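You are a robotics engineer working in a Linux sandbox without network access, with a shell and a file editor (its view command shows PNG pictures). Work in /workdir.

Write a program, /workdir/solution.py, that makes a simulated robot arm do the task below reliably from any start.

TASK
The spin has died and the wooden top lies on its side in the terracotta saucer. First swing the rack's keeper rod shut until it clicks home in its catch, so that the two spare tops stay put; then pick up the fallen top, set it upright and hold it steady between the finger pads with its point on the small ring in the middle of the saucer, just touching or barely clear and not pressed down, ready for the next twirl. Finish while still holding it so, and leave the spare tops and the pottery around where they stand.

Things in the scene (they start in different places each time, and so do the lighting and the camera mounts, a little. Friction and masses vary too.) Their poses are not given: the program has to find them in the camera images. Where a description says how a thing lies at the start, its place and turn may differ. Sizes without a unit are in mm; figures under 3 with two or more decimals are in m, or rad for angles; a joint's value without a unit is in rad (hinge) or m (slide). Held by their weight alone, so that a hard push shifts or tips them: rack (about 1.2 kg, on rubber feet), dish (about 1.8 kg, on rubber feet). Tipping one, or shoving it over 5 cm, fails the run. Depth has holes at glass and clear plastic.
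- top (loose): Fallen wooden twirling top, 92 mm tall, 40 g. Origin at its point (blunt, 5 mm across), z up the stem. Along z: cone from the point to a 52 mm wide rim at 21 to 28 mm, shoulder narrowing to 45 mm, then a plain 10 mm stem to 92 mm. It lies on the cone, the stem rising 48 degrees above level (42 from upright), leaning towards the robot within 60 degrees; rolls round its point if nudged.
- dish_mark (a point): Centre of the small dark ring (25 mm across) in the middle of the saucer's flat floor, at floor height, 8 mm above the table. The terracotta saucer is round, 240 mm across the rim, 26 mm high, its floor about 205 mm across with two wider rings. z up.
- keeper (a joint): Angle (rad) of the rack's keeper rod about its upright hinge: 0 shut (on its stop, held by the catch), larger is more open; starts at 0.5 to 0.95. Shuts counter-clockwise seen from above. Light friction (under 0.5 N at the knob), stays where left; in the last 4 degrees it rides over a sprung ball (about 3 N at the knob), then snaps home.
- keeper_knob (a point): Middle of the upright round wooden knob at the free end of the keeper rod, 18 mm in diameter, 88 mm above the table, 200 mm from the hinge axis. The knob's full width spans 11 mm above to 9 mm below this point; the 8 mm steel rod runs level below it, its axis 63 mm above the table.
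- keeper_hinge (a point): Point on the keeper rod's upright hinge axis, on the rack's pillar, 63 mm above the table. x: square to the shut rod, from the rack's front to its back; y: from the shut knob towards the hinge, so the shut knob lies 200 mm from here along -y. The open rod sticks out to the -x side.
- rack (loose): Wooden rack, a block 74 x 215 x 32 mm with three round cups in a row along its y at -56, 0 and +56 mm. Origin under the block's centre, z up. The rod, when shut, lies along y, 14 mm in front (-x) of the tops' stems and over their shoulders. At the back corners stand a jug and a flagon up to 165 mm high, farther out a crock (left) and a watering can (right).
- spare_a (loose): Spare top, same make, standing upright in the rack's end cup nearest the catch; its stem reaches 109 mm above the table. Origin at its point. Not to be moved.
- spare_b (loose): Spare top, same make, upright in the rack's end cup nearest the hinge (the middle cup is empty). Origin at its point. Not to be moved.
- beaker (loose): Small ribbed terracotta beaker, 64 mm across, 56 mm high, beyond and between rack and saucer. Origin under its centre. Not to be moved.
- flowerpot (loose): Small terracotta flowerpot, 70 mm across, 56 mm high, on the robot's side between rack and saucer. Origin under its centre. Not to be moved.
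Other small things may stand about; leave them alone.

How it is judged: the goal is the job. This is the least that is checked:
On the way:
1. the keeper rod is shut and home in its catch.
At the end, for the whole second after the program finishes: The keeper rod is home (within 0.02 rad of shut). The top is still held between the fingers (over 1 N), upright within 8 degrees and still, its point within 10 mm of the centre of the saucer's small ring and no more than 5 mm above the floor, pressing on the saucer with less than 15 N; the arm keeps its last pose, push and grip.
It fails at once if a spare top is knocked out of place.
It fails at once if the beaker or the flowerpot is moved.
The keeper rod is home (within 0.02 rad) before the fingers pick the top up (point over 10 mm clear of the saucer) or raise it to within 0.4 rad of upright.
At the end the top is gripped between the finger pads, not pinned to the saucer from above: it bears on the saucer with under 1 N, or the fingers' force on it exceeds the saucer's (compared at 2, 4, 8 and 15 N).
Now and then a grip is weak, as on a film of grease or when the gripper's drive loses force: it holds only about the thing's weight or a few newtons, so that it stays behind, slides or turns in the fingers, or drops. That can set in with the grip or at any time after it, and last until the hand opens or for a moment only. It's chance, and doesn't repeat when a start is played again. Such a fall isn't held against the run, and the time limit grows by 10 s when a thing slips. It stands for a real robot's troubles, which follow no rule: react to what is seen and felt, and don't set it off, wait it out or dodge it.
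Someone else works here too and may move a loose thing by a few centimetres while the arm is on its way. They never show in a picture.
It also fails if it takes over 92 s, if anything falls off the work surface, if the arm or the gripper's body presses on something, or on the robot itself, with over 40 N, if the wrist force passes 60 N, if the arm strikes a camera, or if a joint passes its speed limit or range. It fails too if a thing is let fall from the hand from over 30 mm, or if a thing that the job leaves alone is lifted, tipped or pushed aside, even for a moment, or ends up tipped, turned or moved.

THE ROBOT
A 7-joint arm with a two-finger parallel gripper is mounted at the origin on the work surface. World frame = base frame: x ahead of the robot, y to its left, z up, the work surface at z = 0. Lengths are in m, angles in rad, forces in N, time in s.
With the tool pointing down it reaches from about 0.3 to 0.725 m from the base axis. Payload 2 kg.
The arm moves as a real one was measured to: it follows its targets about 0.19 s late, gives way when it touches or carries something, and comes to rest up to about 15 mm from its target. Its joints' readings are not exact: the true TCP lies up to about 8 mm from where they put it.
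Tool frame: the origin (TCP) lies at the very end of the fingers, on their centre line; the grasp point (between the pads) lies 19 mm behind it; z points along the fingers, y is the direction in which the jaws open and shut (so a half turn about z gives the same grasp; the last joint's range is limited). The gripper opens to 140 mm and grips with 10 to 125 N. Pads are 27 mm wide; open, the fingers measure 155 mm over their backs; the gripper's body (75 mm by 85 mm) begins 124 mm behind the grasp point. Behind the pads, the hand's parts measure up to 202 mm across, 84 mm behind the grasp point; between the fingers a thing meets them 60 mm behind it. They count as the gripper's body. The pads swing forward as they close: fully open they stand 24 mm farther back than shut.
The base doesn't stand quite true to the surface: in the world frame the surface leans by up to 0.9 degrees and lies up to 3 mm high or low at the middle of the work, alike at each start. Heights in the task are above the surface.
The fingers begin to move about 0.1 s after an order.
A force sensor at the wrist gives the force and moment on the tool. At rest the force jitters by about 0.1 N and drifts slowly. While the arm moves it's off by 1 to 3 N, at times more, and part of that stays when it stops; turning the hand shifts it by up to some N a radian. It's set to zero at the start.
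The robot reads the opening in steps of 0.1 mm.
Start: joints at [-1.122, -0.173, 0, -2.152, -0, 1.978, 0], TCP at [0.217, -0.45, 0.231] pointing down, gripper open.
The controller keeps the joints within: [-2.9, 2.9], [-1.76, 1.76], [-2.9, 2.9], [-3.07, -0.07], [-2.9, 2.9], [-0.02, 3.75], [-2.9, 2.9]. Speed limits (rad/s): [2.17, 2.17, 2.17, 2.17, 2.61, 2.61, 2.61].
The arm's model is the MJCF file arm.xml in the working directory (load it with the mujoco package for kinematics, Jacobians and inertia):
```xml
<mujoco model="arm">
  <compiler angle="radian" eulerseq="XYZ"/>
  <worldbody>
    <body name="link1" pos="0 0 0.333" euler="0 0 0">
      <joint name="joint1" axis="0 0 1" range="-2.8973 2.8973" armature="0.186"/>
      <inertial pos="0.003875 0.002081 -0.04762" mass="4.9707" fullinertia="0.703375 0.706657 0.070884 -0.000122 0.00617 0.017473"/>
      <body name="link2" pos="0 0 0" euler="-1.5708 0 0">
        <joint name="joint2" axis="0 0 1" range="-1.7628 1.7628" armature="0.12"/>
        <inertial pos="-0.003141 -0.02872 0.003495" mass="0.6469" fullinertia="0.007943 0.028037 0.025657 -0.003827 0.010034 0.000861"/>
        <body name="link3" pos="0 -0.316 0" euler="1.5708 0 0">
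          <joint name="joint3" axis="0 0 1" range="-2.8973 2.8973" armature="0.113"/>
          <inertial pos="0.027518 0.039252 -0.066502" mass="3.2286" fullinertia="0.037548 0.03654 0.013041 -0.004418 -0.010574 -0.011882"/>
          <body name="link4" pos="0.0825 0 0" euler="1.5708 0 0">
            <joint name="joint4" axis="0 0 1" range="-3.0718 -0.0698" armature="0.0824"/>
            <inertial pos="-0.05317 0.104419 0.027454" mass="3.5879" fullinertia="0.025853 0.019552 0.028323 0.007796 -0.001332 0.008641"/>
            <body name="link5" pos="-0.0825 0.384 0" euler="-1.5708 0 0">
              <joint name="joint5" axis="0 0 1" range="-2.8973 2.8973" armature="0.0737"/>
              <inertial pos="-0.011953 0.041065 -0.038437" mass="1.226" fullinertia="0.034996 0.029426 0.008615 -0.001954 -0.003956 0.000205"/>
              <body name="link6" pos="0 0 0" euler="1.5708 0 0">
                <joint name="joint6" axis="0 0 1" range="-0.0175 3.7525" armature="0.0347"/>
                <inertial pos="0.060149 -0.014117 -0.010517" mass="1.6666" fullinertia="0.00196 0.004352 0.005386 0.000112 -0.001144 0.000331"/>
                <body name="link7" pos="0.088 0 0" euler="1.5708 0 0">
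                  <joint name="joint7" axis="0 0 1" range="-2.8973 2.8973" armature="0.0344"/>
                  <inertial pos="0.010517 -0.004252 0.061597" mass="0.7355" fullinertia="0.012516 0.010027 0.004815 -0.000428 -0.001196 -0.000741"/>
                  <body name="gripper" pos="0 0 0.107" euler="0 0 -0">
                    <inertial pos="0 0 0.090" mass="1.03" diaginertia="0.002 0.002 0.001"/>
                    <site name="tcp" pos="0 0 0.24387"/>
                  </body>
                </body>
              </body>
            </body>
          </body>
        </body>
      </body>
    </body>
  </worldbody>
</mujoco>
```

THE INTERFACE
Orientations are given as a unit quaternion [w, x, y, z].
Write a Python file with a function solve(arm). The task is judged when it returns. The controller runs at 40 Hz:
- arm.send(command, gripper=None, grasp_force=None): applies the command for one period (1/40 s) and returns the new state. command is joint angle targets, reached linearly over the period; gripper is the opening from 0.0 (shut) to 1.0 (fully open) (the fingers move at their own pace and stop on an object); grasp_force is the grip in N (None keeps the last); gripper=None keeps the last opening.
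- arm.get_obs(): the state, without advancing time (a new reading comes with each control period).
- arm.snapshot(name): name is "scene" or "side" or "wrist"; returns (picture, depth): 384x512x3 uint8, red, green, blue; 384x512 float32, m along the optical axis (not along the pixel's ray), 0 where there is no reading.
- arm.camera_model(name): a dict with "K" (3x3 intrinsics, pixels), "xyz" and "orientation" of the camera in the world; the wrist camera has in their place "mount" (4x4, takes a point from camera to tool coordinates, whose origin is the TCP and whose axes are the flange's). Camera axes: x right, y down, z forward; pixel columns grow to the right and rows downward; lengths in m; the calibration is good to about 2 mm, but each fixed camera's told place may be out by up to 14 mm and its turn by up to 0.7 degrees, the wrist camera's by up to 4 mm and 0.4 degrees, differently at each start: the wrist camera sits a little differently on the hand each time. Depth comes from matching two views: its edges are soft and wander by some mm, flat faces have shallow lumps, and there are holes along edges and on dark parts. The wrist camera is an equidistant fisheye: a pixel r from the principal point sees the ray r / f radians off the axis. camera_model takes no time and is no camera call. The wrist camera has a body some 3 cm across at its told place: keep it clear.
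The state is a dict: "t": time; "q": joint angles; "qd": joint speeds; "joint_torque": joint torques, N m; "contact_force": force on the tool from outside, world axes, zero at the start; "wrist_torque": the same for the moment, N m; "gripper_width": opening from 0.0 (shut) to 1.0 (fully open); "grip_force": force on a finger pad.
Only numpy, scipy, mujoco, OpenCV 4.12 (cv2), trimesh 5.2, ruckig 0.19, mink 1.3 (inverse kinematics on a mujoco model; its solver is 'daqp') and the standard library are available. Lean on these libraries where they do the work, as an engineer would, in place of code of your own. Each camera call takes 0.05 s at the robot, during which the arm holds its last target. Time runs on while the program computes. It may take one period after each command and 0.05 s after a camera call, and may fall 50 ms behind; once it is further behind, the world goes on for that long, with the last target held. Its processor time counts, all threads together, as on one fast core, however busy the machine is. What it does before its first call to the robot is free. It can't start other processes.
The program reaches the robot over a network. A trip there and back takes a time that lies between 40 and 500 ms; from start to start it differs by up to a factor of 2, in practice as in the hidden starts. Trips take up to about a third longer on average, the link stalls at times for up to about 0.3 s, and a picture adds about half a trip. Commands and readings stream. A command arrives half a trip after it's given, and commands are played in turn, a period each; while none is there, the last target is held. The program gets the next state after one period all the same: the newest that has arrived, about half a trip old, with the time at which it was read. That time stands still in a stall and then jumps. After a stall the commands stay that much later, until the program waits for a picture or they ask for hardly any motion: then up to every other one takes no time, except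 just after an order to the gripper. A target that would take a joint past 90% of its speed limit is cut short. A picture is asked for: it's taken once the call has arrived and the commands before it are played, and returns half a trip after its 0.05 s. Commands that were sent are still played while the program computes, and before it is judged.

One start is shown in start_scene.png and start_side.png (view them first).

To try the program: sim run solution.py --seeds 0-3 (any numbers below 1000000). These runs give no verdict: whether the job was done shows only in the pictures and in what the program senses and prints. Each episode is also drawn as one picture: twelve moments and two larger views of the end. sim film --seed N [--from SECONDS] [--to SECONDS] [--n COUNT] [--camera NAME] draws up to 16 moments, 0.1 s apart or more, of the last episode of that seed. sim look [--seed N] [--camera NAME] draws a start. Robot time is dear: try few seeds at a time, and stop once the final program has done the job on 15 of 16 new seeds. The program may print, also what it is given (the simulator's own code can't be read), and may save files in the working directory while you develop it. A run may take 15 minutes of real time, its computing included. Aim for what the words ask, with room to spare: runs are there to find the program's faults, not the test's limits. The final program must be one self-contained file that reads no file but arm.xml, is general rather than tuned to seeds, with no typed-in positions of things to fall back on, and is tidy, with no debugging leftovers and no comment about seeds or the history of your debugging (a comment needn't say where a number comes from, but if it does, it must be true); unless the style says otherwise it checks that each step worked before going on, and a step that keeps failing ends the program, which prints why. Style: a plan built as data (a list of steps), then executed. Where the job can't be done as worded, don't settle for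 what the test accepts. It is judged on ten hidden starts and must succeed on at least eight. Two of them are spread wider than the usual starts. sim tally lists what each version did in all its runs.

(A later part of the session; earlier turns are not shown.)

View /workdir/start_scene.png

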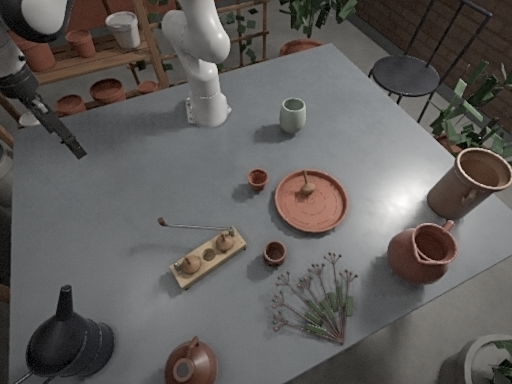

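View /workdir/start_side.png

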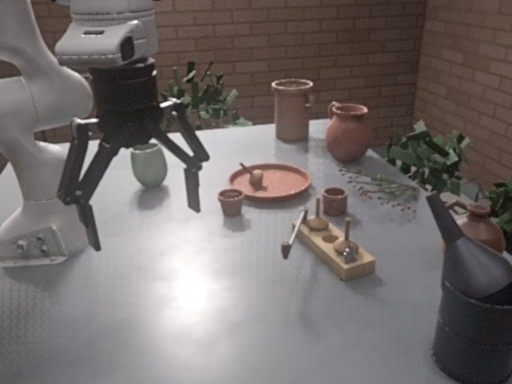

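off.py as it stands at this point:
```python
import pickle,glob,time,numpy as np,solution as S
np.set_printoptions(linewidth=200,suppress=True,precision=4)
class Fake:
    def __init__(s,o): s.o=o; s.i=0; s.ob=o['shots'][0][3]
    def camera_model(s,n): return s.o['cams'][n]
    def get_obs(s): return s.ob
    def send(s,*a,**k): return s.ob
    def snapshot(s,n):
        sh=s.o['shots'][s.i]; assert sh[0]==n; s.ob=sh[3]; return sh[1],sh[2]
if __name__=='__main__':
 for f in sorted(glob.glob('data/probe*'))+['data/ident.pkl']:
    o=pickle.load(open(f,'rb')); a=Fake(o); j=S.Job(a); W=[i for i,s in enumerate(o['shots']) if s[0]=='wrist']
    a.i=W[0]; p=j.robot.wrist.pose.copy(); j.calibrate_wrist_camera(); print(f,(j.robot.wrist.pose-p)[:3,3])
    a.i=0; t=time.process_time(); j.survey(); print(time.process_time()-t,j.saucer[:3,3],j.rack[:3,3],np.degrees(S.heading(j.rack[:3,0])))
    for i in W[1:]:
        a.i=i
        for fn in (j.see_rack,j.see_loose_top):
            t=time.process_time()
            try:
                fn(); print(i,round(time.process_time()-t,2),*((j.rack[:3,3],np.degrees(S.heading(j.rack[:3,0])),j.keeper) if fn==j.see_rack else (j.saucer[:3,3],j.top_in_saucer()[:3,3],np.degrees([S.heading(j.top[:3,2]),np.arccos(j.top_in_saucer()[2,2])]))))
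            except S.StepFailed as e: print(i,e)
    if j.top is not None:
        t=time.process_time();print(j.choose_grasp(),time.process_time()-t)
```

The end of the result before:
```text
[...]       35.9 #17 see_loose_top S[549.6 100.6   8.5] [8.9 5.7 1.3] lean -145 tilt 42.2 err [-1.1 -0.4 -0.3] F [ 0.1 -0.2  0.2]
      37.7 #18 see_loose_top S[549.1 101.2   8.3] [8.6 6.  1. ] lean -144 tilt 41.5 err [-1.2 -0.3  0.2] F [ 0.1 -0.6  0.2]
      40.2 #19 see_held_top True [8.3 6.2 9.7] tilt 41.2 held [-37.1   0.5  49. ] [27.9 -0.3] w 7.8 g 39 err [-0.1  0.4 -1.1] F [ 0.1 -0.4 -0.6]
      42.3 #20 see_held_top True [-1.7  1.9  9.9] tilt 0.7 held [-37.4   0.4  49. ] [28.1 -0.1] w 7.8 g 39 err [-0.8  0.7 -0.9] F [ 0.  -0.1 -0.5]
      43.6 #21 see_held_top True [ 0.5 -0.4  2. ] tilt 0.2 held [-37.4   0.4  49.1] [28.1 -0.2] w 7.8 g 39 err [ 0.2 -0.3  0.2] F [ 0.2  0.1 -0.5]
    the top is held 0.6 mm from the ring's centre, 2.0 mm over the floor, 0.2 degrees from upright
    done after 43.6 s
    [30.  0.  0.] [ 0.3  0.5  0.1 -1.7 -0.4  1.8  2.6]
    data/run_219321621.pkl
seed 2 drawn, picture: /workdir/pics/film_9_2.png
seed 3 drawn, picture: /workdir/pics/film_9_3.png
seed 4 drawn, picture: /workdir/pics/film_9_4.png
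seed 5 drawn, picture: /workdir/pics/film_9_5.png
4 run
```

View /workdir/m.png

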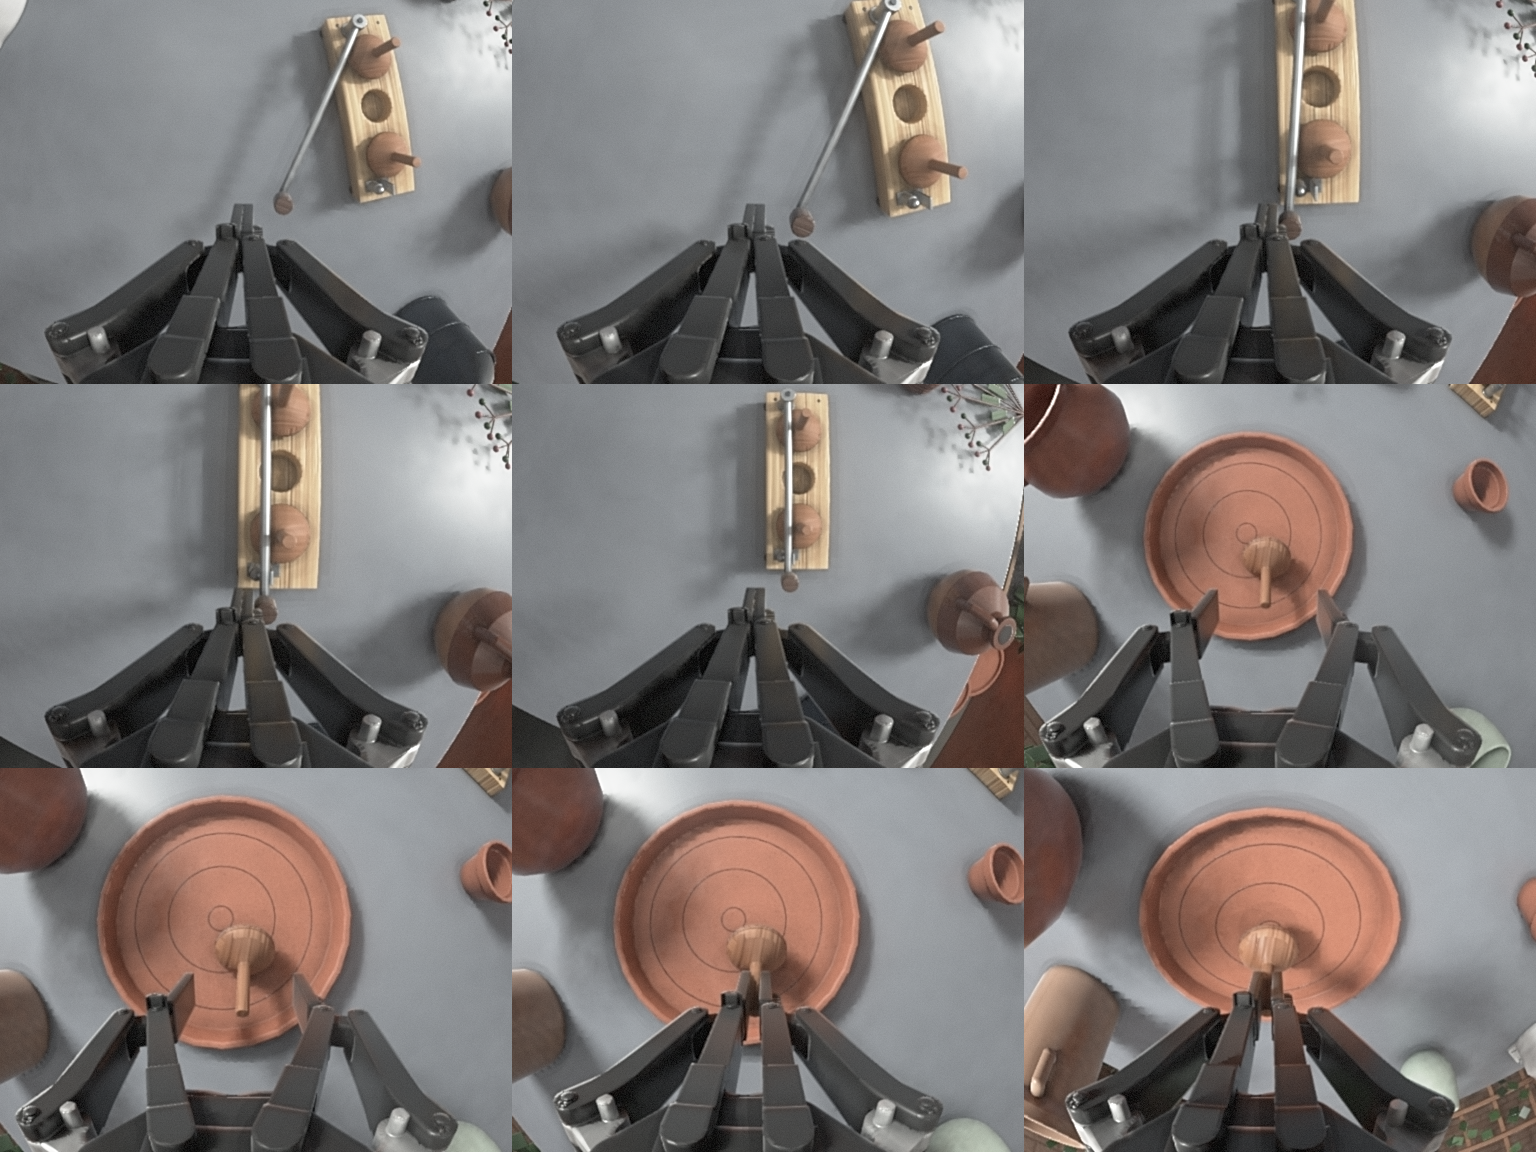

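```bash
cd /workdir; cat > an6.py <<'E'
from off import *
np.set_printoptions(precision=1)
o=pickle.load(open('data/run_219321621.pkl','rb'))
print([(round(b['t'],2),round(b['gripper_width']*140,1),round(b['grip_force'],1)) for c,b,q in o['log'] if 18.3<b['t']<22][::2])
print([(round(b['t'],2),round(b['gripper_width']*140,1),round(b['grip_force'],1)) for c,b,q in o['log'] if 38.4<b['t']<39.4][::2])
o=pickle.load(open('data/run_219277934.pkl','rb'));a=Fake(o);j=S.Job(a);j.calibrate_wrist_camera();a.i=1;j.survey()
a.i=4;v=j.robot.look(j.saucer);r,k=S.fit_rack(v,j.rack);P=S.apply(S.inverse(r)@v.frame,v.points)*1000
P=P[(abs(P[:,0])<40)&(P[:,1]<-82)&(P[:,1]>-115)&(P[:,2]>40)]
for x in range(-36,12,4):
    Q=P[(P[:,0]>x)&(P[:,0]<x+4)]
    if len(Q):print(x,Q[:,2].max().round(),Q[:,1].min().round(),Q[:,1].max().round())
for c,b,q in o['log'][o['shots'][5][4]['n']:o['shots'][6][4]['n']+30:3]: print(round(b['t'],2),(S.inverse(r)@j.kinematics.pose(b['q']))[:3,3]*1000,b['contact_force'])
o=pickle.load(open('data/run_219199078.pkl','rb'));a=Fake(o);j=S.Job(a);j.calibrate_wrist_camera();a.i=1;j.survey()
print([round(j.clearance(j.kinematics.pose(b['q']))*1000) for c,b,q in o['log'][::20]])
E
OMP_NUM_THREADS=1 python an6.py
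```

```text
[(18.32, 41.3, 0.0), (18.37, 37.4, 0.0), (18.42, 33.6, 0.0), (18.48, 28.7, 0.0), (18.52, 24.8, 0.0), (18.57, 21.9, 0.0), (18.62, 16.8, 0.0), (18.68, 13.0, 0.0), (18.73, 9.2, 10.1), (18.77, 7.8, 38.9), (18.82, 7.8, 38.9), (18.87, 7.8, 38.9), (18.92, 7.8, 40.2), (18.98, 8.4, 29.3), (19.02, 9.5, 6.9), (19.07, 9.8, 2.3), (19.12, 9.8, 2.0), (19.17, 9.8, 1.9), (19.23, 9.8, 1.9), (19.27, 9.8, 1.9), (19.32, 9.8, 1.8), (19.38, 9.8, 1.8), (19.43, 9.8, 1.7), (19.48, 9.8, 1.7), (19.52, 9.8, 1.7), (19.57, 9.8, 1.6), (19.62, 9.8, 1.6), (19.68, 9.8, 1.6), (19.73, 9.8, 1.8), (19.77, 9.8, 1.8), (19.82, 9.8, 1.8), (20.09, 9.8, 1.9), (20.15, 9.8, 1.9), (20.19, 9.8, 1.9), (20.25, 9.8, 1.9), (20.29, 9.8, 1.9), (20.35, 9.8, 1.9), (20.4, 9.8, 1.9), (20.44, 9.8, 1.9), (20.5, 9.8, 1.9), (20.54, 9.8, 1.9), (20.6, 7.2, 42.1), (20.65, 7.2, 42.1), (20.7, 7.2, 42.1), (20.75, 7.2, 42.1), (20.79, 7.2, 42.2), (20.84, 7.2, 42.2), (20.89, 7.2, 42.2), (20.94, 7.2, 42.2), (21.0, 7.2, 42.2), (21.05, 7.2, 42.2), (21.09, 7.2, 42.2), (21.15, 7.2, 42.2), (21.2, 7.2, 42.2), (21.25, 7.2, 42.2), (21.3, 9.5, 5.7), (21.34, 19.2, 0.0), (21.4, 33.7, 0.0), (21.45, 46.2, 0.0), (21.5, 58.8, 0.0), (21.55, 71.3, 0.0), (21.59, 81.6, 0.0), (21.65, 89.7, 0.0), (21.69, 90.0, 0.0), (21.74, 90.0, 0.0), (21.8, 90.0, 0.0), (21.84, 90.0, 0.0), (21.89, 90.0, 0.0), (21.94, 90.0, 0.0), (21.99, 90.0, 0.0)]
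[(38.42, 46.1, 0.0), (38.48, 42.2, 0.0), (38.52, 39.5, 0.0), (38.58, 34.4, 0.0), (38.62, 30.5, 0.0), (38.67, 26.6, 0.0), (38.72, 23.8, 0.0), (38.77, 18.9, 0.0), (38.82, 16.0, 0.0), (38.88, 11.1, 0.0), (38.92, 8.8, 20.7), (38.97, 7.8, 38.8), (39.02, 7.8, 38.9), (39.07, 7.8, 38.9), (39.12, 7.8, 38.9), (39.17, 7.8, 38.9), (39.22, 7.8, 38.9), (39.27, 7.8, 38.9), (39.33, 7.8, 38.9), (39.37, 7.8, 38.9)]
-28 58.0 -92.0 -86.0
-24 63.0 -93.0 -83.0
-20 61.0 -91.0 -83.0
-16 54.0 -92.0 -85.0
-12 69.0 -95.0 -84.0
-8 64.0 -98.0 -83.0
-4 40.0 -83.0 -83.0
9.12 [ -48.8 -110.2   74.1] [-0.4 -0.5  0.1]
9.2 [ -48.8 -110.2   74.1] [-0.5 -0.3  0.1]
9.28 [ -48.8 -110.2   74.1] [-0.3 -0.4  0. ]
9.35 [ -48.6 -110.2   74.1] [-0.4 -0.1 -0.2]
9.43 [ -47.9 -110.2   74.4] [-0.5 -0.  -0. ]
9.5 [ -47.  -110.1   74.7] [-0.5 -0.4 -0.4]
9.57 [ -46.  -110.2   74.8] [-0.4 -0.6 -0.3]
9.65 [ -44.8 -110.3   74.7] [-0.3 -0.7  0.3]
9.72 [ -43.5 -110.5   74.7] [-1.8 -0.2  1.4]
9.8 [ -43.4 -110.6   74.7] [-2.4 -0.1  1.2]
9.88 [ -43.2 -110.6   74.7] [-3.1  0.1  1.5]
9.95 [ -42.4 -110.7   74.8] [-3.1 -0.1  1.1]
10.03 [ -41.1 -110.9   74.8] [-3.1  0.5  1.6]
10.09 [ -39.4 -111.1   74.7] [-2.  -0.3  1.2]
10.18 [ -36.7 -111.4   74.7] [-1.  -0.1  0.2]
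10.24 [ -34.3 -111.7   74.7] [-0.4 -0.7  0.2]
10.32 [ -31.6 -111.8   74.8] [ 0.2 -0.3 -0.3]
10.4 [ -29.9 -111.9   74.6] [-2.8 -0.   2.4]
10.47 [ -30.  -111.9   74.5] [-2.3 -0.4  1.7]
10.55 [ -30.  -111.9   74.6] [-2.2 -0.2  1.7]
10.62 [ -30.  -111.9   74.5] [-2.1 -0.3  1.8]
11.03 [ -30.  -111.9   74.6] [-2.1 -0.3  1.9]
11.1 [ -30.  -111.9   74.6] [-2.2 -0.3  1.8]
11.18 [ -30.  -111.9   74.5] [-1.9 -0.3  1.8]
11.24 [ -30.2 -111.9   74.5] [-1.1 -0.2  0.8]
11.32 [ -30.6 -112.1   74.3] [-0.1 -0.3  0.1]
11.4 [ -31.7 -112.2   73.8] [ 0.2 -0.6  0.3]
11.47 [ -33.8 -112.    73.2] [-0.  -0.3  0.3]
11.55 [ -36.6 -111.6   72.8] [ 0.2 -0.2  0.2]
11.62 [ -39.3 -111.3   72.5] [ 0.3 -0.  -0.4]
11.7 [ -41.7 -111.1   72.4] [-0.   0.1 -0. ]
[75, 101, 141, 128, 108, 84, 73, 34, 30, 31, 44, 37, 46, 48, 48, 48, 48, 48, 50, 95, 115, 108, 114, 168, 129, 130, 137, 147, 132, 129, 126, 87, 69, 68, 68, 69, 77, 78, 84, 92, 91, 89, 87, 79, 79, 78, 77, 77, 76, 76, 76]
```

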